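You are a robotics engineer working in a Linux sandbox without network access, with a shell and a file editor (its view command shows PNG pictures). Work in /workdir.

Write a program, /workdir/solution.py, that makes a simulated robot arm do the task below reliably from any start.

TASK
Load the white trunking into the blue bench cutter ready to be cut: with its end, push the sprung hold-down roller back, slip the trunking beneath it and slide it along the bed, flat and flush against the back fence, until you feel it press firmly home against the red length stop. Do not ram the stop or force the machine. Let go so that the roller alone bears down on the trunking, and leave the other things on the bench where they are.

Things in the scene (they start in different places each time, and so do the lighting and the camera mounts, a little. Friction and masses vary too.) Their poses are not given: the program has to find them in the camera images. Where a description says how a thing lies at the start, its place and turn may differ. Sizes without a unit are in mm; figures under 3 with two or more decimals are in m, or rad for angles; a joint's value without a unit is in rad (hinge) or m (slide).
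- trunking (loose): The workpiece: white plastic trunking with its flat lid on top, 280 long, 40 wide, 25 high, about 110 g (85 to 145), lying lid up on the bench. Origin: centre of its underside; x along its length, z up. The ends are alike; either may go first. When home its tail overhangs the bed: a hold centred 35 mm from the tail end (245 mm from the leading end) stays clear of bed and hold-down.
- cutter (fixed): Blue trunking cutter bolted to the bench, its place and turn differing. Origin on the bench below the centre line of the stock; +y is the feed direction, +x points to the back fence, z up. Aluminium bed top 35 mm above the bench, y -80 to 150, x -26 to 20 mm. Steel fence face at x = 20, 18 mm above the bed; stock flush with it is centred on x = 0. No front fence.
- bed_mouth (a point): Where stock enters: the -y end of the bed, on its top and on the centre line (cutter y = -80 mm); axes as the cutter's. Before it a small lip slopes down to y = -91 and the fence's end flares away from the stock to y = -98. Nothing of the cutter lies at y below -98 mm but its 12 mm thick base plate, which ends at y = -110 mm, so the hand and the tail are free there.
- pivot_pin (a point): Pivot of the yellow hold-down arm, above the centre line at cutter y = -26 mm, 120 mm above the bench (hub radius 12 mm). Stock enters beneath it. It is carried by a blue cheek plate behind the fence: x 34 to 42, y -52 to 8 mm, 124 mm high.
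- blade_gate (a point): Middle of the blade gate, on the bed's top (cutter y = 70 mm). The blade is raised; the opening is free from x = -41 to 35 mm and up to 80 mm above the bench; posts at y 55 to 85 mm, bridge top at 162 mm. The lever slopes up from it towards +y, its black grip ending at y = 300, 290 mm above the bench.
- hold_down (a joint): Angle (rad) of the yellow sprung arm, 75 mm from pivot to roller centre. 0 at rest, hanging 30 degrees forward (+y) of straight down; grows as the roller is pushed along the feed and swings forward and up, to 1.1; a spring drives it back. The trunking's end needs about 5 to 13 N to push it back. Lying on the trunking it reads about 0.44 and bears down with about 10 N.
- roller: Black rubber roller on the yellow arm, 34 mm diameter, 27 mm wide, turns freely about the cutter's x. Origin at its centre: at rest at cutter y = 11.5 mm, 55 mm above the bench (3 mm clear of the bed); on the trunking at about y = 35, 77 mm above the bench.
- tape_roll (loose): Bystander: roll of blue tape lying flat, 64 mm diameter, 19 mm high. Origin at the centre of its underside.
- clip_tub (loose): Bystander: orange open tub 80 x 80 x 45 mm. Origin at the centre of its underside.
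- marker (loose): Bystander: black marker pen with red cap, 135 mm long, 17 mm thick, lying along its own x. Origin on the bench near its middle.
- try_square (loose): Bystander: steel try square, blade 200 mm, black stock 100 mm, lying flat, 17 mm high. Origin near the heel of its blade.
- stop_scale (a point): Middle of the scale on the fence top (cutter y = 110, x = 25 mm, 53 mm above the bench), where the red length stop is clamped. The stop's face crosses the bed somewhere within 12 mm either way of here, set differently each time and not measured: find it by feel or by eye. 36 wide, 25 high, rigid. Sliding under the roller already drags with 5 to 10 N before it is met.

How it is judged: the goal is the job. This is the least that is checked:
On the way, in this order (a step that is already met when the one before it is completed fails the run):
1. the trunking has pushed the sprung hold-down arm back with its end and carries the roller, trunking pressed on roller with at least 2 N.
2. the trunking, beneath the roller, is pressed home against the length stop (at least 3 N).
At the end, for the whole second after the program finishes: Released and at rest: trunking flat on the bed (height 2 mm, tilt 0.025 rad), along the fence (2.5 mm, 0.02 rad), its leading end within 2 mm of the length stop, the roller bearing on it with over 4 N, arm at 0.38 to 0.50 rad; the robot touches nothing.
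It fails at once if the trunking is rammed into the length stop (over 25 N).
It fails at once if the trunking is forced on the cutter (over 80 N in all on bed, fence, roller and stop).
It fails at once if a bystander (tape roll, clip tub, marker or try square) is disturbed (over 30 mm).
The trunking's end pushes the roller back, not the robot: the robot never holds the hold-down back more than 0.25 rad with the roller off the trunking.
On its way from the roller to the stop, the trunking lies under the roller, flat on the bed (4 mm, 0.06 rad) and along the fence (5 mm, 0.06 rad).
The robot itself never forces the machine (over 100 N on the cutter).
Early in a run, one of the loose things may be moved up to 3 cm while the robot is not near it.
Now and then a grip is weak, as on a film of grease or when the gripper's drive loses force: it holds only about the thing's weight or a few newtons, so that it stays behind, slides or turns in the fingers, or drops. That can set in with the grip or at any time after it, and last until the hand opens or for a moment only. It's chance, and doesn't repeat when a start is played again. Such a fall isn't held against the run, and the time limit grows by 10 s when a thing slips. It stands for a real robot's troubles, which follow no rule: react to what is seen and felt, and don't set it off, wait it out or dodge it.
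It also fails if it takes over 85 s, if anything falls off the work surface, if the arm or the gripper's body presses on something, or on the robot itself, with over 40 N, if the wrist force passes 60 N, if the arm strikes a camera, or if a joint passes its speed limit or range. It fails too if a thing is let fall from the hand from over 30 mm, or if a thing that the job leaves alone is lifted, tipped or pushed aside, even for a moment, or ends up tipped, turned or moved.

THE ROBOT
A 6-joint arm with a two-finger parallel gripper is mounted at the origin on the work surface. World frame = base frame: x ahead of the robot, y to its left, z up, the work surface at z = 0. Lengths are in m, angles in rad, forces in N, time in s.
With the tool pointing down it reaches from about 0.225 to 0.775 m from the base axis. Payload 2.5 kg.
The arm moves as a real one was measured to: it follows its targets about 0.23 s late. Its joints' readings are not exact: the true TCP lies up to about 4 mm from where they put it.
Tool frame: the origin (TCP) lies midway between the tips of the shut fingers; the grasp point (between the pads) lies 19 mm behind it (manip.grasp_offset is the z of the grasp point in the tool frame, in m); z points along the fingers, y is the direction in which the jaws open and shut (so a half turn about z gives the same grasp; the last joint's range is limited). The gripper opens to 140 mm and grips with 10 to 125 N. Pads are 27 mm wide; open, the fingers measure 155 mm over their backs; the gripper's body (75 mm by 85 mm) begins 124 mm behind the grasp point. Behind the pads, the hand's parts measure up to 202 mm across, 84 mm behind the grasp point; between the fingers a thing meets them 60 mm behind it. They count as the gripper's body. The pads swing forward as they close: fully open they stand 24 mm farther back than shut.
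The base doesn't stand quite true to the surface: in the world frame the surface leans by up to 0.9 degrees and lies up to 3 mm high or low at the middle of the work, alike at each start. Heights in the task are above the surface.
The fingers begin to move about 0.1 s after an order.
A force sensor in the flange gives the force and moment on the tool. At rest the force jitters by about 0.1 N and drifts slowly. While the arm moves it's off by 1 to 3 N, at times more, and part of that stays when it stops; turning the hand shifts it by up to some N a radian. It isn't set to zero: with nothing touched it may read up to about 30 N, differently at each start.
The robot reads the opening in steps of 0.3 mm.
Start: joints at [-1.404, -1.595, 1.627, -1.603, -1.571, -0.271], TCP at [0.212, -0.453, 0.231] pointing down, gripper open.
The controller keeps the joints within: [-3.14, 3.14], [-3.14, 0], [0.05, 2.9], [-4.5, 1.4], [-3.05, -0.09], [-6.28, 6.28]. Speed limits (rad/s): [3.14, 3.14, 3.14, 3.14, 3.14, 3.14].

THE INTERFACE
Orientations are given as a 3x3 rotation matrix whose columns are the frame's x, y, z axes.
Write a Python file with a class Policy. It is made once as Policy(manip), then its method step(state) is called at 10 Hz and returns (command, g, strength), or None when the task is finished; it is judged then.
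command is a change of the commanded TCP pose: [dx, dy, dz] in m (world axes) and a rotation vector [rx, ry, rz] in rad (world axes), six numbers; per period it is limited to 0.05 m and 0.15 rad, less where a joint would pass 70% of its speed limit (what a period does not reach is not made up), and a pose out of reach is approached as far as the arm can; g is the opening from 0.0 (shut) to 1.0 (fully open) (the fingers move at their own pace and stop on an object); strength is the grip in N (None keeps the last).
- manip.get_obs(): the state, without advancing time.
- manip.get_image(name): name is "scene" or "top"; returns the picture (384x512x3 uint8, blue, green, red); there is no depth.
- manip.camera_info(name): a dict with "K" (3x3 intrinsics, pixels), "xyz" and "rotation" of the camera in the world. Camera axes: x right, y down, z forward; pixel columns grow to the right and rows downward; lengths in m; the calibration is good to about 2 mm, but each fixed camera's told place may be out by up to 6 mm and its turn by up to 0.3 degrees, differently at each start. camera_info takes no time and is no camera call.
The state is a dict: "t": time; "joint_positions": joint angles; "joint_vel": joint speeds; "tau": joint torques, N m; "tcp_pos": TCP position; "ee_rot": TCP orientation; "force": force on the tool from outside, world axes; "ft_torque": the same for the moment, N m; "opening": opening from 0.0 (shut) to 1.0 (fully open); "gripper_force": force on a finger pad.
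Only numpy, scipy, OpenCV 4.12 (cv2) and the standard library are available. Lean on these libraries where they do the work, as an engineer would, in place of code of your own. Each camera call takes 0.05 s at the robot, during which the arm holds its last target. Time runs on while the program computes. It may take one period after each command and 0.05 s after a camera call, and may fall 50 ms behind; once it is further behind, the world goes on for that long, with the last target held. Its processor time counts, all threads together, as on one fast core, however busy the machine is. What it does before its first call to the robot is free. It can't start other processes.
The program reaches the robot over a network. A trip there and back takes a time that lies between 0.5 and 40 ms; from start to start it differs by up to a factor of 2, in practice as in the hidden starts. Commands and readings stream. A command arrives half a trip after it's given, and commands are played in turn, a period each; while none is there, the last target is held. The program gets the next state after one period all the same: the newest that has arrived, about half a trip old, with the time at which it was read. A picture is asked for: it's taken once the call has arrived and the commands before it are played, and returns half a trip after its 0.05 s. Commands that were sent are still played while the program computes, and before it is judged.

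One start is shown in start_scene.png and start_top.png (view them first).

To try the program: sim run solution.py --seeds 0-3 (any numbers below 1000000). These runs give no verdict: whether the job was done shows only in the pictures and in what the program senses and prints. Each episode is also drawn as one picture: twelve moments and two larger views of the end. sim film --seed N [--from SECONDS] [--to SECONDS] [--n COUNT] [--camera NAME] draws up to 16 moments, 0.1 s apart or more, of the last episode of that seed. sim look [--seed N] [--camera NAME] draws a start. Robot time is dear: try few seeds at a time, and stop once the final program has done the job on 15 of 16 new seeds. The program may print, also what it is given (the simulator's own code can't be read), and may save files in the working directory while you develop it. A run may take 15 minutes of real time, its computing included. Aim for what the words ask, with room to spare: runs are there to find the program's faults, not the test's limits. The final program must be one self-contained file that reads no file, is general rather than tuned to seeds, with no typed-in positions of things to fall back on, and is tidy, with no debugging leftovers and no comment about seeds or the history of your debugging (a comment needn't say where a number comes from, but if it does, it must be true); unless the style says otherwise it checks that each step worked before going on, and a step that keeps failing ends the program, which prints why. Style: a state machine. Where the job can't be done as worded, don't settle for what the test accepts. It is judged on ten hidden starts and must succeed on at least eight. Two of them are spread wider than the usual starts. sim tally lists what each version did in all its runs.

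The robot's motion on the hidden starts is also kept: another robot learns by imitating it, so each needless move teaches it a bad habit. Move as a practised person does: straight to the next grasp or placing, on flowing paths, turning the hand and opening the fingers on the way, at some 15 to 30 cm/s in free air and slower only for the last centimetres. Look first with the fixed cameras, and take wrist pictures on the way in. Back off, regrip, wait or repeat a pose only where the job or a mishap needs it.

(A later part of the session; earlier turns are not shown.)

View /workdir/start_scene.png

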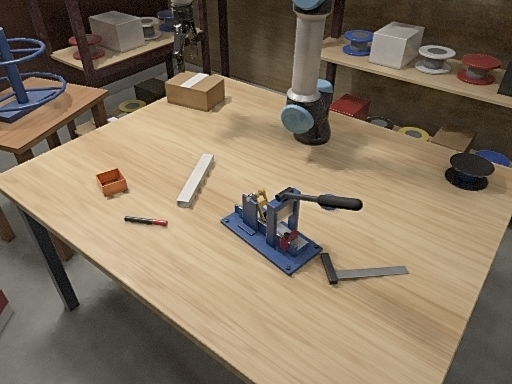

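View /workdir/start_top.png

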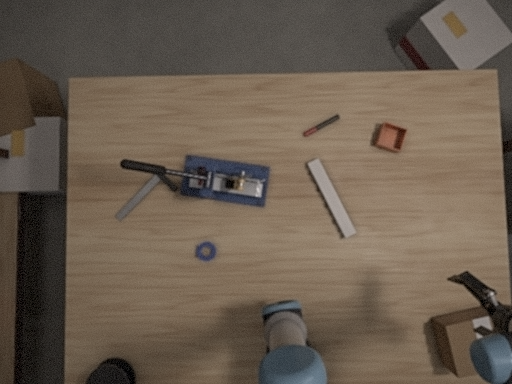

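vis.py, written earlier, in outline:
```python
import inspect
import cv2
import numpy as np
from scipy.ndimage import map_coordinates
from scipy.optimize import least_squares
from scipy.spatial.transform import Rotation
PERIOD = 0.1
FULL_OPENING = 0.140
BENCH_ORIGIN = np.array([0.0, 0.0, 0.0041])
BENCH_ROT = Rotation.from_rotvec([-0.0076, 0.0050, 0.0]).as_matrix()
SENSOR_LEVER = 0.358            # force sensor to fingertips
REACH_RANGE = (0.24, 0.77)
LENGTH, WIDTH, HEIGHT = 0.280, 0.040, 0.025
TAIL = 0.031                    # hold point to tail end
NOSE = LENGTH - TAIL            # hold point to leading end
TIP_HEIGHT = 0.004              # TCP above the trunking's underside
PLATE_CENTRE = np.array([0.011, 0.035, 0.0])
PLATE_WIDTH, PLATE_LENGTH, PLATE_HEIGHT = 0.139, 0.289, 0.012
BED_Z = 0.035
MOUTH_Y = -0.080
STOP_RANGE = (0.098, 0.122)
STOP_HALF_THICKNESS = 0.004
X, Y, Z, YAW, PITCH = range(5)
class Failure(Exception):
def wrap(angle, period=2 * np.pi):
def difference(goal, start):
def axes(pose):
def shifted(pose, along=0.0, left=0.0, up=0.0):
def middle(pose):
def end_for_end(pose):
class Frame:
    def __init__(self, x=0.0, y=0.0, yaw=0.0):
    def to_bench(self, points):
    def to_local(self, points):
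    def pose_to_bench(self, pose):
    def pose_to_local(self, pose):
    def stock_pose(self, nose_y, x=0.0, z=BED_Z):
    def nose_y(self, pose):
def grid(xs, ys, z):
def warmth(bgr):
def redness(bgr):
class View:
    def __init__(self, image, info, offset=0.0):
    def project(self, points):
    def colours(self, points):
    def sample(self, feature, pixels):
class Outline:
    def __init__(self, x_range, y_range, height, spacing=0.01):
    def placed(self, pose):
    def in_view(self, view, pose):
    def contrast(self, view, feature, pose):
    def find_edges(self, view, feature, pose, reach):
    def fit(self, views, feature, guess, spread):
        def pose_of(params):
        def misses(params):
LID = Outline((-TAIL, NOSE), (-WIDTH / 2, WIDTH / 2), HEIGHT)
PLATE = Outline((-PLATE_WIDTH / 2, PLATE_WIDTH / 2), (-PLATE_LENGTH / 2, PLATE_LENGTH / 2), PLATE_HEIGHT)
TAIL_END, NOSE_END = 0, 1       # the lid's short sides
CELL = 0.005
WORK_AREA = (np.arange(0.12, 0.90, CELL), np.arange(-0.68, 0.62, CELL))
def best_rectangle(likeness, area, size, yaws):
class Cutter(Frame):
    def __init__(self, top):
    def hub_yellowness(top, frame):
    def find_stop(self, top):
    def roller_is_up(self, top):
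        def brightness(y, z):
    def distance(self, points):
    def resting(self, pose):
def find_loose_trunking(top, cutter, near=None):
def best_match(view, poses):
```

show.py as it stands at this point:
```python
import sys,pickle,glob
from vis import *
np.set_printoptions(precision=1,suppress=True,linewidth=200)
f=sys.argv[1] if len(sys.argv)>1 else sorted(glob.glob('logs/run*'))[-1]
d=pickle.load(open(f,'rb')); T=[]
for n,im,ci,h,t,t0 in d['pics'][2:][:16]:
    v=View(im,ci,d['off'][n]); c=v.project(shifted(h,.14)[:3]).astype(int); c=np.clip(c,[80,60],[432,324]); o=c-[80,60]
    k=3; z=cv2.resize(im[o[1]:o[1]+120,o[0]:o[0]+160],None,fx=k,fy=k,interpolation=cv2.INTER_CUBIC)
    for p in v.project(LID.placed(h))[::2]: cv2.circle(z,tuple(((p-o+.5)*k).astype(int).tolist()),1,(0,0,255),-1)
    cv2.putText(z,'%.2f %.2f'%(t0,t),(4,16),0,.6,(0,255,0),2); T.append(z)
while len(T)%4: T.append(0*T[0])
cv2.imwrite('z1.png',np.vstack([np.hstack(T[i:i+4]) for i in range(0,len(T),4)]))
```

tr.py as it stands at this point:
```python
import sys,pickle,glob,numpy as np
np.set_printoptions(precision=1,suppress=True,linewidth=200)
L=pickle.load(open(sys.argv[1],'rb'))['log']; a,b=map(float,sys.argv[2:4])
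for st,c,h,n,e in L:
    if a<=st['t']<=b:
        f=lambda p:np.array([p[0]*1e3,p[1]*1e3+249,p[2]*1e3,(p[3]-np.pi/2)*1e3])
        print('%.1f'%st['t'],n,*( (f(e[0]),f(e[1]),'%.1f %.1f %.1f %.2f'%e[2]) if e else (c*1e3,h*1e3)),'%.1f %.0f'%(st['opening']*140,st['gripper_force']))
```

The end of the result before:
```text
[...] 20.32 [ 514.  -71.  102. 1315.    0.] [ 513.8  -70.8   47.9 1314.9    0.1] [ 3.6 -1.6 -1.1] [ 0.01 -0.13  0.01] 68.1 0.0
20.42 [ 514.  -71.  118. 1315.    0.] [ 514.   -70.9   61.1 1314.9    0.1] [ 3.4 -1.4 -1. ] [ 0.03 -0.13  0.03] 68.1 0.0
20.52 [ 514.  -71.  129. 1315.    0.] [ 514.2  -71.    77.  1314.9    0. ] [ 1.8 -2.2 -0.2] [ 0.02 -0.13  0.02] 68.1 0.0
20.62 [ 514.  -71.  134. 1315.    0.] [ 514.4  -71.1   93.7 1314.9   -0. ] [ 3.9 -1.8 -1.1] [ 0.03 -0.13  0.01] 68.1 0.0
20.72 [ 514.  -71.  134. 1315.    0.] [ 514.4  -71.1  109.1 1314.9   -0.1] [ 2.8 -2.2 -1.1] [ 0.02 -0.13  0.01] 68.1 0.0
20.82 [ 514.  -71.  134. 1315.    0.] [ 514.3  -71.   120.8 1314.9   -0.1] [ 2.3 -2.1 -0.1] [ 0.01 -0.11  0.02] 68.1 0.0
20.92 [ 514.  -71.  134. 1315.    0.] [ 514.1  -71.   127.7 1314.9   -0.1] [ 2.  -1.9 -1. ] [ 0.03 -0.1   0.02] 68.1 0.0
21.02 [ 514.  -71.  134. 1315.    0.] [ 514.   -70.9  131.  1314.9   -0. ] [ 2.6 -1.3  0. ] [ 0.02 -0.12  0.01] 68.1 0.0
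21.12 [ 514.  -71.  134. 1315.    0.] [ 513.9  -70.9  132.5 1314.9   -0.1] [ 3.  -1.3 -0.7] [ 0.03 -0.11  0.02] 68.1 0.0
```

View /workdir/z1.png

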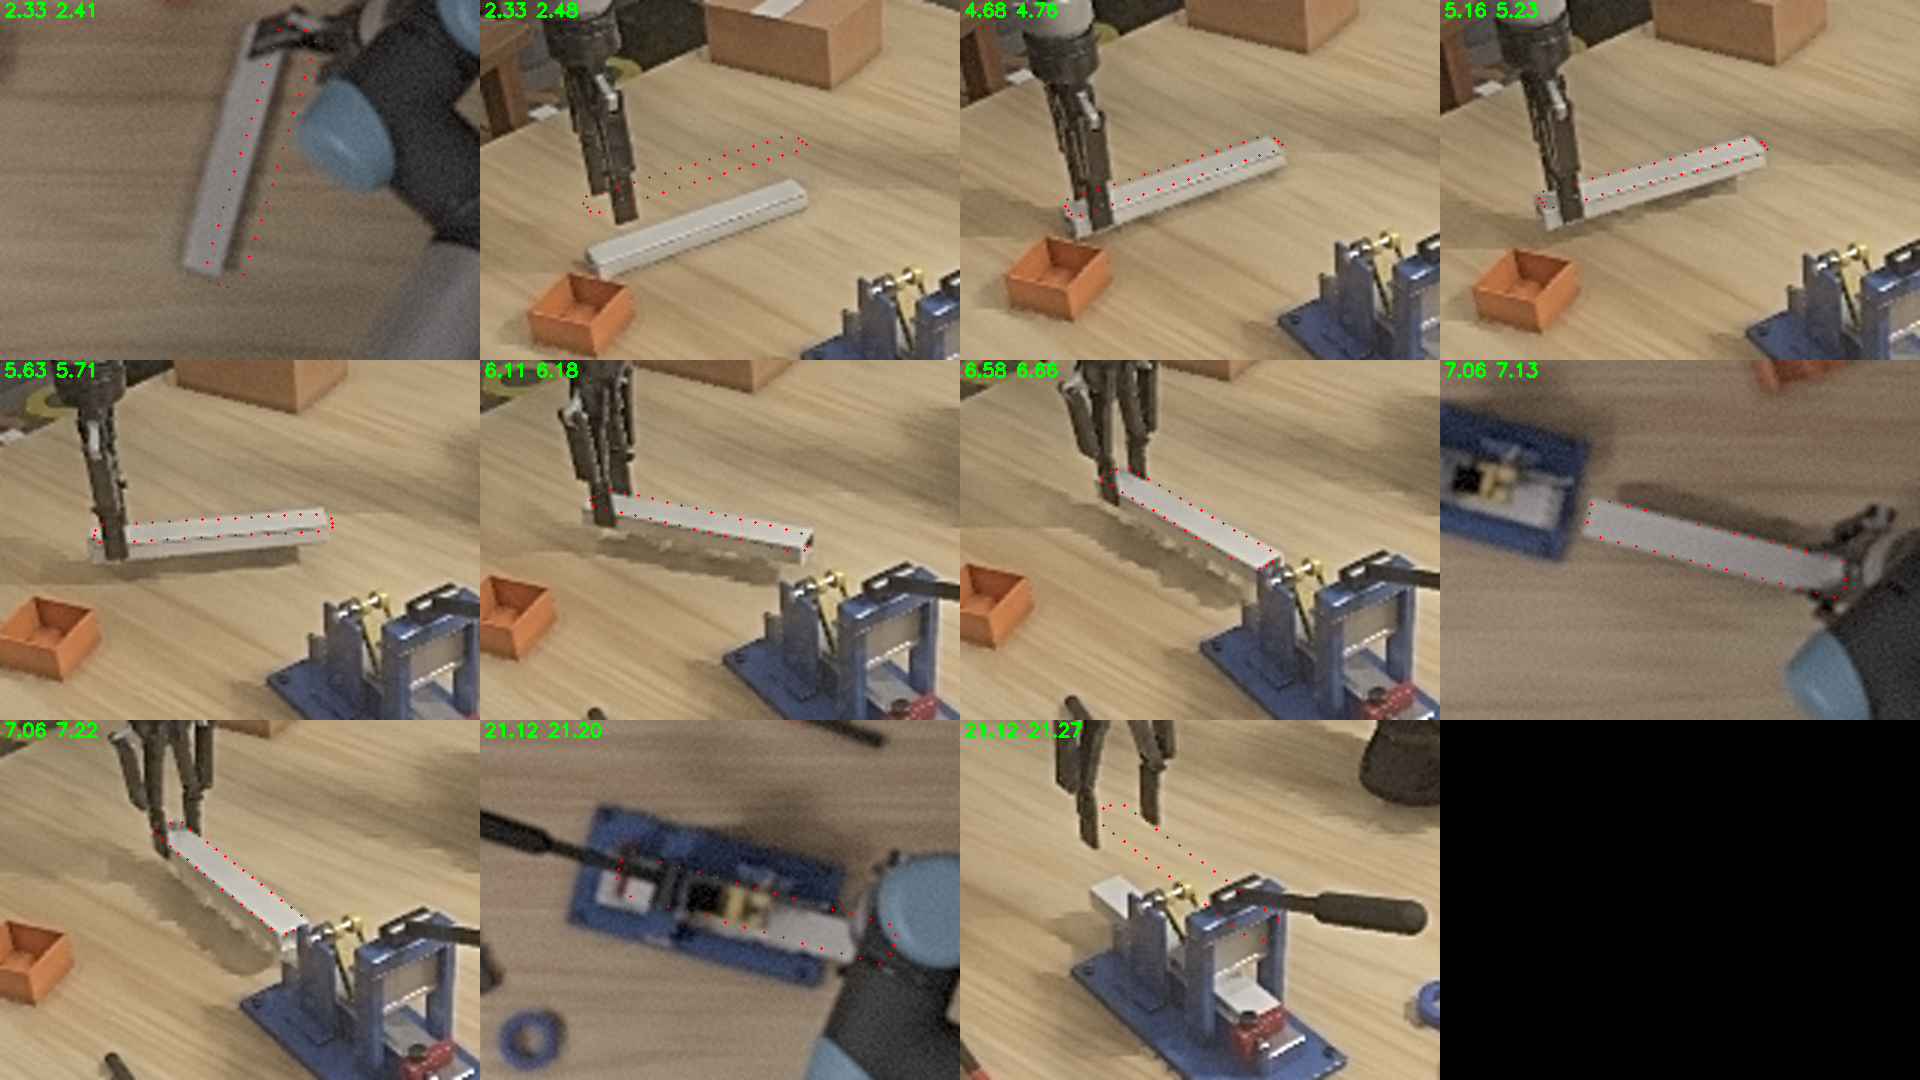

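```bash
cd /workdir; cat > show.py <<'E'
import sys,pickle,glob
from vis import *
np.set_printoptions(precision=1,suppress=True,linewidth=200)
T=[]
for arg in sys.argv[1:]:
  f,sl=arg.split('@'); d=pickle.load(open(f,'rb'))
  for i in map(int,sl.split(',')):
    n,im,ci,h,t,t0=d['pics'][i]
    v=View(im,ci,d['off'][n]); c=v.project(shifted(h,.14)[:3]).astype(int); c=np.clip(c,[80,60],[432,324]); o=c-[80,60]
    k=3; z=cv2.resize(im[o[1]:o[1]+120,o[0]:o[0]+160],None,fx=k,fy=k,interpolation=cv2.INTER_CUBIC)
    for p in v.project(LID.placed(h))[::2]: cv2.circle(z,tuple(((p-o+.5)*k).astype(int).tolist()),1,(0,0,255),-1)
    cv2.putText(z,'%s %d %.2f'%(f[-8:-4],i,t0),(4,16),0,.6,(0,255,0),2); T.append(z)
while len(T)%4: T.append(0*T[0])
cv2.imwrite('z1.png',np.vstack([np.hstack(T[i:i+4]) for i in range(0,len(T),4)]))
E
python3 show.py logs/*7125134.pkl@2,3,4,5 logs/*9418536.pkl@2,4,5,6,7,8,9,10 logs/*8686675.pkl@4,5,6,7;  python3 tr.py logs/*8848945.pkl 6 15; python3 tr.py logs/*9418536.pkl 3 10;python3 tr.py logs/*8686675.pkl 5 7
```

View /workdir/z1.png

```text
6.0 line_up [  -4. -124.   39.    0.] [  -0.6 -130.4   39.    34.7] -1.9 -1.1 -0.5 -0.00 36.8 71
6.1 line_up [  -4. -121.   39.    0.] [  -2.4 -129.4   39.    15.6] -1.3 -1.4 -0.6 -0.00 36.8 71
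6.2 line_up [  -4. -118.   39.    0.] [  -3.4 -127.5   39.     6.7] -0.4 -1.5 -0.6 0.01 36.8 71
6.3 line_up [  -4. -115.   39.    0.] [  -3.8 -125.    39.     2.8] -0.5 -1.7 -0.6 0.01 36.8 71
6.4 enter [  -3.6 -107.1   39.     2.4] [  -2.8 -118.8   38.9    7.1] -0.0 0.0 0.0 0.00 36.8 71
6.7 enter [  -3.8 -102.6   39.     1. ] [  -2.9 -113.    38.9    6.2] -0.3 0.3 0.0 0.01 36.8 71
6.8 enter [ -3.9 -98.1  39.    0.4] [  -3.1 -111.1   39.     5. ] 0.2 0.3 0.1 -0.00 36.8 71
6.9 enter [ -4.  -93.6  39.    0.2] [  -3.4 -108.    38.9    3.3] 0.2 0.3 0.1 0.00 36.8 71
7.0 enter [ -4.  -89.1  39.    0.1] [  -3.7 -104.1   38.9    2. ] 0.4 0.3 0.0 -0.01 36.8 71
7.1 enter [ -4.  -84.6  39.    0. ] [ -3.8 -99.9  38.9   1. ] 0.2 0.3 0.1 -0.01 36.8 71
7.2 enter [ -4.  -80.1  39.    0. ] [ -3.9 -95.5  38.9   0.5] -0.9 1.4 -0.0 -0.00 36.8 71
7.3 enter [ -3.5 -75.6  39.    0. ] [ -4.  -91.1  38.9   0.2] -0.3 -0.4 0.0 0.01 36.8 71
7.4 enter [ -3.  -71.1  38.3   0. ] [ -4.  -86.6  38.9   0.1] 0.3 0.2 0.0 -0.00 36.8 71
7.5 enter [ -2.5 -66.6  37.7   0. ] [ -3.9 -82.1  38.9   0. ] -0.3 0.1 -0.0 0.00 36.8 71
7.6 enter [ -2.  -62.1  37.    0. ] [ -3.6 -77.6  38.8   0. ] -0.5 -0.0 0.0 -0.00 36.8 71
7.7 enter [ -1.5 -57.6  36.3   0. ] [ -3.2 -73.2  38.4  -0. ] -0.1 -0.1 0.0 0.01 36.8 71
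7.8 enter [ -1.  -53.1  35.7   0. ] [ -2.7 -68.6  37.8  -0. ] -0.5 0.3 -0.0 -0.00 36.8 71
7.9 enter [ -0.5 -48.6  35.    0. ] [ -2.2 -64.2  37.2  -0. ] -0.0 0.9 -0.0 0.00 36.8 71
8.0 enter [  0.  -44.1  35.    0. ] [ -1.7 -59.6  36.5  -0. ] 0.1 0.0 0.1 0.01 36.8 71
8.1 enter [  0.5 -39.6  35.    0. ] [ -1.3 -55.2  35.9   0.1] 0.1 -0.3 0.7 0.17 36.8 71
8.2 enter [ -0.3 -35.1  35.    0. ] [ -0.9 -50.8  35.3   0.2] 1.5 0.3 1.6 0.33 36.8 71
8.3 enter [ -0.4 -30.6  35.    0. ] [ -0.5 -46.3  35.1   0.3] 2.3 0.9 2.5 0.54 36.8 71
8.4 enter [ -0.4 -26.1  35.    0. ] [ -0.4 -41.9  34.9   0.4] 3.8 1.2 2.8 0.59 36.8 71
8.5 enter [ -0.5 -21.6  35.1   0. ] [ -0.5 -37.4  34.9   0.2] 2.2 1.3 2.5 0.52 36.8 71
8.6 enter [ -0.5 -17.1  35.1   0. ] [ -0.6 -32.9  34.9   0.3] 2.2 1.2 2.5 0.49 36.8 71
8.7 enter [ -0.6 -12.6  35.1   0. ] [ -0.7 -28.4  34.9   0.2] 3.3 0.3 2.4 0.46 36.8 71
8.8 feed [-0.6 -8.1 35.1  0. ] [ -0.7 -23.9  34.9   0.2] 1.4 1.1 2.3 0.44 36.8 71
8.9 feed [-0.6 -3.6 35.1  0. ] [ -0.8 -19.4  35.    0.2] 2.2 0.3 2.3 0.43 36.8 71
9.0 feed [-0.7  0.9 35.1  0. ] [ -0.8 -14.9  35.    0.2] 3.1 1.2 2.3 0.41 36.8 71
9.1 feed [-0.7  5.4 35.1  0. ] [ -0.8 -10.4  35.    0.1] 2.9 1.2 2.4 0.41 36.8 71
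9.2 feed [-0.8  9.9 35.2  0. ] [-0.9 -5.9 35.   0.2] 1.9 1.4 2.3 0.40 36.8 71
9.3 feed [-0.8 14.4 35.2  0. ] [-0.9 -1.7 35.1  0.1] 9.3 1.8 2.6 0.47 36.8 71
9.4 feed [-0.9 18.9 35.2  0. ] [-0.9  2.2 35.2 -0.3] 8.6 1.2 2.7 0.50 36.8 71
9.5 feed [-0.9 23.4 35.3  0. ] [-0.9  6.5 35.3 -0.4] 10.9 1.9 2.8 0.51 36.8 71
9.6 feed [-1.  27.9 35.3  0. ] [-1.  10.8 35.3 -0.5] 11.8 2.3 3.0 0.55 36.8 71
9.7 feed [-1.1 32.4 35.4  0. ] [-1.  15.1 35.5 -0.5] 14.1 3.7 3.2 0.55 36.8 71
9.8 feed [-1.2 36.9 35.5  0. ] [-1.  19.4 35.6 -0.7] 14.4 4.4 3.3 0.56 36.8 71
9.9 feed [-1.3 41.4 35.6 -0.3] [-1.  23.8 35.7 -0.7] 14.5 4.4 3.3 0.56 36.8 71
10.0 feed [-1.3 45.9 35.7 -0.6] [-1.1 28.4 35.7 -0.7] 13.7 3.6 3.0 0.50 36.8 71
10.1 feed [-1.3 50.4 35.8 -0.6] [-1.2 33.1 35.8 -0.7] 10.3 3.2 2.7 0.48 36.8 71
10.2 feed [-1.3 54.9 35.9 -0.5] [-1.3 37.9 35.8 -0.8] 8.8 2.0 2.2 0.46 36.8 71
10.3 feed [-1.2 59.4 35.9 -0.4] [-1.4 42.6 35.8 -0.8] 8.7 1.3 2.0 0.43 36.8 71
10.4 feed [-1.2 63.9 35.9 -0.2] [-1.4 47.2 35.8 -0.8] 8.9 1.4 1.8 0.43 36.8 71
10.5 feed [-1.2 68.4 35.9 -0. ] [-1.4 54.5 35.9 -0.7] 7.6 0.9 1.8 0.40 36.8 71
10.6 feed [-1.1 72.9 35.9  0.1] [-1.4 57.7 35.9 -0.6] 8.4 1.0 1.8 0.40 36.8 71
10.7 feed [-1.1 77.4 35.9  0.2] [-1.4 61.5 35.9 -0.5] 8.0 0.4 2.0 0.41 36.8 71
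10.8 feed [-1.  81.9 35.9  0.4] [-1.4 65.6 35.8 -0.3] 8.0 0.3 2.0 0.44 36.8 71
10.9 feed [-1.  86.4 35.9  0.5] [-1.4 70.  35.8 -0.2] 8.0 -0.5 2.2 0.43 36.8 71
11.0 feed [-1.  90.9 35.9  0.6] [-1.4 74.4 35.8 -0. ] 8.0 0.2 2.3 0.44 36.8 71
11.1 feed [-1.  95.4 35.9  0.7] [-1.4 78.9 35.8  0.1] 8.5 0.2 2.4 0.46 36.8 71
11.2 feed [-1.  99.9 35.9  0.8] [-1.3 83.3 35.8  0.2] 7.3 0.4 2.7 0.48 36.8 71
11.3 feed [ -1.  104.   35.9   0.8] [-1.3 87.8 35.8  0.3] 8.7 0.6 3.0 0.48 36.8 71
11.4 feed [ -1.  107.   35.9   0.8] [-1.3 92.2 35.8  0.4] 8.6 0.3 3.2 0.50 36.8 71
11.5 feed [ -1.  109.   35.9   0.8] [-1.3 96.6 35.8  0.5] 9.1 1.7 3.4 0.51 36.8 71
11.6 feed [ -1.  110.4  36.    0.8] [ -1.3 100.5  35.8   0.5] 9.5 2.8 3.5 0.50 36.8 71
11.7 feed [ -1.  111.5  36.    0.7] [ -1.3 103.8  35.8   0.6] 9.1 1.8 3.5 0.50 36.8 71
11.8 feed [ -1.  112.2  36.    0.6] [ -1.4 106.3  35.8   0.6] 8.7 0.8 3.4 0.47 36.8 71
11.9 feed [ -1.  112.7  36.    0.6] [ -1.4 108.2  35.8   0.5] 8.0 0.6 3.1 0.46 36.8 71
12.0 feed [ -1.  113.2  36.    0.6] [ -1.4 109.6  35.8   0.5] 8.2 -0.3 2.9 0.43 36.8 71
12.1 feed [ -1.  113.7  36.    0.6] [ -1.4 110.6  35.8   0.5] 7.6 -0.5 2.9 0.43 36.8 71
12.2 feed [ -1.  114.2  36.    0.6] [ -1.4 111.3  35.8   0.4] 7.2 0.0 2.9 0.43 36.8 71
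12.3 feed [ -1.  114.7  36.    0.5] [ -1.4 111.9  35.8   0.4] 7.2 0.7 3.0 0.45 36.8 71
12.4 feed [ -1.  115.2  36.    0.6] [ -1.4 112.3  35.8   0.4] 7.6 0.7 3.2 0.48 36.8 71
12.5 feed [ -1.  115.7  36.    0.5] [ -1.4 112.9  35.8   0.4] 7.3 1.0 3.2 0.47 36.8 71
12.6 feed [ -1.  116.2  36.    0.5] [ -1.4 113.4  35.8   0.4] 7.7 1.3 3.2 0.48 36.8 71
12.7 feed [ -1.  116.7  36.    0.5] [ -1.4 113.9  35.8   0.3] 7.9 0.7 3.2 0.48 36.8 71
12.8 feed [ -1.  117.2  36.    0.6] [ -1.4 114.4  35.8   0.3] 7.6 0.8 3.1 0.47 36.8 71
12.9 feed [ -1.  117.7  36.    0.6] [ -1.5 114.9  35.8   0.3] 7.5 0.3 3.1 0.48 36.8 71
13.0 feed [ -1.  118.2  36.    0.6] [ -1.4 115.4  35.8   0.3] 7.6 0.4 2.9 0.45 36.8 71
13.1 feed [ -1.  118.7  36.    0.6] [ -1.5 115.9  35.8   0.4] 7.4 0.7 2.9 0.44 36.8 71
13.2 feed [ -1.  119.2  36.    0.6] [ -1.5 116.5  35.8   0.4] 7.4 0.1 3.0 0.45 36.8 71
13.3 feed [ -1.  119.7  36.    0.6] [ -1.5 116.9  35.8   0.4] 7.8 0.1 3.0 0.42 36.8 71
13.4 feed [ -1.  120.2  36.    0.5] [ -1.5 117.4  35.8   0.4] 7.6 0.7 3.1 0.44 36.8 71
13.5 feed [ -1.  120.7  36.    0.5] [ -1.5 117.9  35.8   0.4] 7.4 0.2 3.1 0.45 36.8 71
13.6 feed [ -1.  121.2  36.    0.5] [ -1.5 118.4  35.8   0.4] 8.0 0.5 3.1 0.47 36.8 71
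13.7 feed [ -1.  121.7  36.    0.5] [ -1.5 118.9  35.8   0.3] 7.8 0.8 3.2 0.45 36.8 71
13.8 feed [ -1.  122.2  36.    0.5] [ -1.5 119.4  35.8   0.3] 8.3 0.5 3.3 0.48 36.8 71
13.9 feed [ -1.  122.7  36.    0.5] [ -1.5 119.9  35.8   0.3] 7.7 1.0 3.2 0.47 36.8 71
14.0 feed [ -1.  123.2  36.    0.5] [ -1.5 120.4  35.8   0.3] 7.5 0.9 3.3 0.48 36.8 71
14.1 feed [ -1.  123.7  36.    0.6] [ -1.5 120.6  35.8   0.2] 10.7 0.1 3.2 0.51 36.8 71
14.2 press [ -1.  123.7  36.    0.6] [ -1.5 120.7  35.8   0. ] 14.1 0.0 3.2 0.52 36.8 71
14.3 press [ -1.  123.7  36.    0.6] [ -1.5 120.8  35.8  -0.2] 16.8 -0.4 3.4 0.57 36.8 71
14.4 press [ -1.  123.7  36.    0.6] [ -1.5 120.9  35.8  -0.3] 19.3 -1.1 3.5 0.60 36.8 71
14.5 release [ -1.  123.7  36.    0.6] [ -1.5 120.9  35.8  -0.5] 19.7 -0.3 3.6 0.61 36.8 71
14.6 release [ -1.  123.7  36.    0.6] [ -1.5 120.9  35.8  -0.5] 20.6 -0.6 3.6 0.61 36.8 71
14.7 release [ -1.  123.7  41.    0.6] [ -1.1 123.1  35.9  -0.2] -0.3 1.5 0.0 -0.00 52.8 0
14.8 release [ -1.  123.7  53.9   0.6] [ -1.1 123.6  36.    0.4] 0.3 0.9 0.1 -0.01 64.0 0
14.9 release [ -1.  123.7  71.4   0.6] [ -1.1 123.6  37.3   0.5] 0.1 0.2 -0.0 0.02 64.0 0
3.0 reach [ 546.3 -235.4    2.2 2594.3    0. ] [ 546.1 -235.8   37.  2594.2   -0.2] 75.9 0
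3.1 reach [ 546.3 -235.4    0.  2594.3    0. ] [ 546.3 -235.7   25.8 2594.2   -0. ] 75.9 0
3.2 reach [ 546.3 -235.4    0.  2594.3    0. ] [ 546.3 -235.5   15.7 2594.3    0.2] 75.9 0
3.3 reach [ 546.3 -235.4    0.  2594.3    0. ] [ 546.3 -235.4    8.1 2594.3    0.4] 75.9 0
3.4 reach [ 546.3 -235.4    0.  2594.3    0. ] [ 546.3 -235.4    3.7 2594.3    0.4] 75.9 0
3.5 grip [  24.5 -124.1    0.  1228.2] [  24.4 -124.1    1.6 1228.2] -0.0 0.0 0.0 0.00 75.9 0
3.6 grip [  24.5 -124.1    0.  1228.2] [  24.4 -124.1    0.7 1228.2] 0.1 0.5 -0.0 0.02 75.9 0
3.7 grip [  24.5 -124.1    0.  1228.2] [  24.4 -124.1    0.3 1228.2] 0.2 -0.0 -0.0 -0.00 62.0 0
3.8 carry [  24.5 -124.1    2.9 1228.2] [  24.6 -124.4    0.3 1228.3] -0.8 23.6 7.0 0.68 38.1 47
3.9 carry [  24.5 -124.1   10.1 1228.2] [  24.9 -124.5    0.7 1228.1] -0.4 8.1 0.8 -0.13 36.8 70
4.0 carry [  24.5 -124.1   19.5 1228.2] [  24.6 -124.2    1.  1228.2] 0.2 -1.1 -0.4 0.01 36.8 69
4.1 carry [  24.3 -124.1   28.9 1223.4] [  24.3 -124.     3.1 1228.3] 0.2 -1.9 -0.4 0.02 36.8 69
4.2 carry [  23.5 -124.3   36.1 1187. ] [  24.3 -124.1    8.4 1228.2] -0.0 -2.4 -0.4 -0.00 36.8 69
4.3 carry [  21.9 -124.6   39.  1119.7] [  24.4 -124.2   15.9 1227. ] -0.5 -2.1 -0.4 0.01 36.8 69
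4.4 carry [  19.8 -125.1   39.  1027.3] [  24.3 -124.3   24.  1216.8] -0.4 -2.0 -0.5 0.01 36.8 69
4.5 carry [  17.2 -125.6   39.   915.7] [  23.7 -124.4   30.9 1187.4] 0.4 -1.3 -0.5 0.02 36.8 69
4.7 carry [  14.3 -126.2   39.   790.6] [  21.3 -124.8   37.1 1088.5] 0.0 -1.4 -0.4 0.02 36.8 69
4.8 carry [  11.2 -126.9   39.   657.8] [  19.9 -125.1   38.1 1030.4] -0.9 -2.4 -0.5 0.02 36.8 69
4.9 carry [   8.1 -127.5   39.   523.1] [  17.9 -125.5   38.6  945.7] 0.9 -2.3 -0.4 0.02 36.8 69
5.0 carry [   5.1 -128.1   39.   392.3] [  15.4 -126.    38.7  838.9] 0.6 -2.8 -0.5 0.03 36.8 69
5.1 carry [   2.3 -128.7   39.   271.3] [  12.6 -126.6   38.9  717.9] 1.6 -2.4 -0.4 0.01 36.8 69
5.2 carry [  -0.2 -129.2   39.   165.8] [   9.6 -127.2   38.9  590.4] 0.5 -2.7 -0.4 0.03 36.8 69
5.3 carry [  -2.1 -129.6   39.    81.6] [   6.7 -127.8   38.9  463. ] 0.2 -2.2 -0.3 0.02 36.8 69
5.4 carry [  -3.4 -129.9   39.    24.6] [   3.8 -128.4   38.9  341.9] -0.2 -1.7 -0.3 0.03 36.8 69
5.5 carry [  -4.  -130.    39.     0.4] [   1.3 -128.9   38.9  233.2] 1.2 -1.9 -0.3 0.01 36.8 69
5.6 carry [  -4. -130.   39.    0.] [  -0.8 -129.4   38.9  142.7] 1.0 -1.4 -0.3 0.02 36.8 69
5.7 line_up [  -4. -127.   39.    0.] [  -2.3 -129.6   38.9   76.1] 1.4 -1.0 -0.2 0.02 36.8 69
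5.8 line_up [  -4. -124.   39.    0.] [  -3.3 -129.8   38.9   35.9] 1.4 -1.4 -0.2 0.02 36.8 69
5.9 line_up [  -4. -121.   39.    0.] [  -3.7 -129.3   38.9   15.9] 2.1 -1.2 -0.2 0.02 36.8 69
6.0 line_up [  -4. -118.   39.    0.] [  -3.9 -127.6   38.9    6.8] 1.1 -1.4 -0.2 0.02 36.8 69
6.1 line_up [  -4. -115.   39.    0.] [  -4.  -125.2   38.9    2.9] 1.4 -1.6 -0.2 0.04 36.8 69
6.2 set_down [  -4. -115.   38.    0.] [  -4.1 -122.4   38.9    1.2] -0.0 0.0 0.0 0.00 36.8 69
6.5 set_down [  -4.  -115.    35.3    0. ] [  -4.1 -116.2   38.9    0.2] 0.6 -0.7 -0.0 0.00 36.8 69
6.6 set_down [  -4.  -115.    31.5    0. ] [  -4.1 -115.5   38.7    0.1] 0.8 -0.4 0.0 0.00 36.8 69
6.7 set_down [  -4.  -115.    26.9    0. ] [  -4.1 -115.3   37.8    0. ] 0.0 -0.3 0.1 0.01 36.8 69
6.8 set_down [  -4.  -115.    22.1    0. ] [  -4.  -115.1   35.7    0. ] -0.5 -0.2 0.0 -0.02 36.8 69
6.9 set_down [  -4.  -115.    17.5    0. ] [  -4.  -115.1   32.6    0. ] -0.1 0.5 0.0 -0.00 36.8 69
7.0 set_down [  -4.  -115.    13.7    0. ] [  -4.  -115.1   28.6    0. ] -0.2 0.3 0.1 0.01 36.8 69
7.1 set_down [  -4. -115.   11.    0.] [  -4.1 -115.1   24.3    0. ] -0.1 0.4 0.0 0.02 36.8 69
7.2 set_down [  -4. -115.   10.    0.] [  -4.1 -115.    19.9    0. ] 0.1 0.4 0.0 -0.00 36.8 69
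7.3 set_down [  -4. -115.   10.    0.] [  -4.1 -115.    16.1   -0. ] -0.1 0.4 0.0 -0.00 36.8 69
7.4 set_down [  -4. -115.   10.    0.] [  -4.1 -115.    13.1    0. ] -0.4 -0.1 -0.0 -0.02 36.8 69
7.5 set_down [  -4. -115.   10.    0.] [  -4.2 -115.    11.4   -0. ] -0.2 -0.1 0.0 -0.01 36.8 69
7.6 let_go [  -4. -115.   10.    0.] [  -4.1 -115.    10.6   -0. ] -0.2 0.3 0.0 0.00 36.8 69
7.7 let_go [  -4. -115.   10.    0.] [  -4.1 -115.    10.2    0. ] -0.6 -0.2 0.1 -0.01 36.8 69
7.8 let_go [  -4. -115.   10.    0.] [  -4.  -115.    10.1   -0. ] -0.1 1.4 -0.0 -0.01 50.8 0
7.9 let_go [  -4. -115.   10.    0.] [  -4.  -115.    10.1   -0. ] -0.1 0.9 0.1 -0.01 64.0 0
8.0 let_go [  -4. -115.   10.    0.] [  -4. -115.   10.    0.] -0.0 1.2 0.0 -0.02 64.0 0
8.1 reach [  -3.7 -113.9    9.1    6.2] [  -4. -115.   10.   -0.] 0.1 1.6 0.0 0.00 64.0 0
8.3 reach [  -3.  -111.4    6.9   20.9] [  -4. -115.   10.    0.] 0.1 1.0 0.0 -0.01 64.0 0
8.4 reach [  -2.2 -108.3    4.4   38.4] [  -3.9 -114.8    9.8    1.5] 0.1 1.5 0.1 -0.01 75.2 0
8.5 reach [  -1.5 -105.7    2.2   53.1] [  -3.6 -113.8    9.     7. ] -0.4 1.8 0.1 -0.00 75.9 0
8.6 reach [  -1.2 -104.6    1.3   59.3] [  -3.2 -111.9    7.5   17.6] 0.7 1.2 0.0 0.01 75.9 0
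8.7 reach [  -1.2 -104.6    1.3   59.3] [  -2.6 -109.6    5.5   31.2] 0.1 -0.1 0.0 -0.01 75.9 0
8.8 reach [  -1.2 -104.6    1.3   59.3] [  -2.  -107.4    3.6   43.5] 0.8 1.8 0.1 -0.01 75.9 0
8.9 grip [  -1.2 -104.6    1.3   59.3] [  -1.6 -106.     2.4   51.7] -0.0 0.0 0.0 0.00 75.9 0
9.0 grip [  -1.2 -104.6    1.3   59.3] [  -1.4 -105.2    1.8   55.9] 0.3 -0.2 0.0 0.01 75.9 0
9.1 grip [  -1.2 -104.6    1.3   59.3] [  -1.3 -104.9    1.5   57.8] 0.5 -0.2 -0.0 0.00 62.0 0
9.2 carry [  -1.2 -104.6    4.1   59.3] [  -1.3 -104.8    1.5   58.7] -3.1 30.4 9.8 0.77 37.8 44
9.3 carry [  -1.2 -104.6   11.1   59.3] [  -0.9 -104.9    1.9   59. ] 0.3 7.0 1.0 -0.11 36.6 70
9.4 carry [  -1.2 -104.6   20.2   59.3] [  -1.2 -104.7    2.1   59.2] -0.2 -0.9 0.2 0.01 36.6 69
9.5 withdraw [  -1.4 -106.4   25.    56.4] [  -1.4 -104.6    4.4   59.2] 0.6 -1.3 0.0 0.01 39.1 19
9.6 withdraw [  -1.7 -110.8   34.1   48.9] [  -1.4 -104.6    9.5   59.2] 0.5 -1.3 0.1 0.02 39.1 17
9.7 withdraw [  -2.2 -117.1   39.    38.4] [  -1.3 -104.9   15.8   58.7] 0.4 -1.5 0.0 0.01 39.1 16
9.8 withdraw [  -2.8 -124.1   39.    26.7] [  -1.5 -106.7   22.5   55.9] -0.3 -2.1 -0.1 0.02 36.3 76
9.9 withdraw [  -3.3 -130.8   39.    15.4] [  -1.6 -110.    29.4   50.3] 0.8 -1.8 -0.0 0.01 36.3 76
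5.0 line_up [  -4. -124.   39.    0.] [  -8.1 -133.5   44.9   63.9] 0.4 14.3 4.5 0.16 36.8 73
5.1 line_up [  -4. -121.   39.    0.] [  -5.5 -132.3   44.    29.1] 2.7 30.9 8.0 0.36 36.8 74
5.2 line_up [  -4. -118.   39.    0.] [  -4.3 -130.6   43.7   12.2] 7.0 33.5 7.5 0.26 36.8 74
5.3 line_up [  -4. -115.   39.    0.] [  -3.6 -128.5   43.6    4.3] 9.4 35.5 6.3 0.15 36.8 74
5.4 enter [  -2.9 -108.7   39.     0.7] [  -0.5 -124.2   43.7    2.7] -0.0 0.0 0.0 0.00 36.8 74
5.7 enter [  -3.6 -104.2   39.     0.3] [  -0.  -118.1   43.6    0.5] 0.4 -0.7 -2.0 -0.12 36.8 74
5.8 enter [ -3.8 -99.7  39.    0.1] [  -0.4 -116.4   43.6    0. ] 0.5 -0.6 -2.2 -0.13 36.8 74
5.9 enter [ -3.9 -95.2  39.    0. ] [  -1.1 -113.5   43.6   -0.5] 0.8 -1.0 -1.2 -0.09 36.8 74
6.0 enter [ -4.  -90.7  39.    0. ] [  -1.8 -109.6   43.5   -0.9] -0.1 -1.1 -0.9 -0.06 36.8 74
6.1 enter [ -4.  -86.2  39.    0. ] [  -2.4 -105.3   43.3   -1.2] -0.5 -1.4 -0.1 -0.06 36.8 74
6.2 enter [ -4.  -81.7  39.    0. ] [  -2.7 -100.8   43.2   -1.3] -1.1 -1.9 0.8 -0.00 36.8 74
6.3 enter [ -4.  -77.2  39.    0. ] [ -3.  -96.1  42.9  -1.2] -3.2 -4.0 1.5 0.08 36.8 74
6.4 enter [ -2.7 -72.7  38.3   0. ] [ -3.3 -91.1  42.4  -1.1] -5.7 -8.6 1.9 0.13 36.8 74
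6.5 withdraw [ -2.8 -75.9  38.5   0. ] [ -3.6 -85.7  41.5  -0.7] -8.5 -18.0 0.5 0.14 36.8 73
6.6 withdraw [ -2.9 -84.5  38.8   0. ] [ -3.6 -80.2  39.9  -0.3] -10.4 -30.9 -3.0 0.06 36.8 71
6.7 withdraw [ -3.2 -96.4  39.    0. ] [ -3.3 -76.9  38.9   0. ] -11.1 -33.3 -3.4 0.05 36.8 71
6.8 withdraw [  -3.4 -109.7   39.     0. ] [ -3.  -78.   38.9   0.2] -11.9 -33.7 -3.9 0.02 36.8 71
6.9 withdraw [  -3.7 -122.5   39.     0. ] [ -2.7 -83.5  39.    0.4] -12.3 -33.5 -4.9 0.02 36.8 71
7.0 withdraw [  -3.9 -133.    39.     0. ] [ -2.8 -92.6  39.3   0.4] -12.0 -32.3 -4.4 0.04 36.8 72
Traceback (most recent call last):
  File "/workdir/show.py", line 6, in <module>
    f,sl=arg.split('@'); d=pickle.load(open(f,'rb'))
                                       ~~~~^^^^^^^^
FileNotFoundError: [Errno 2] No such file or directory: 'logs/*7125134.pkl'
```

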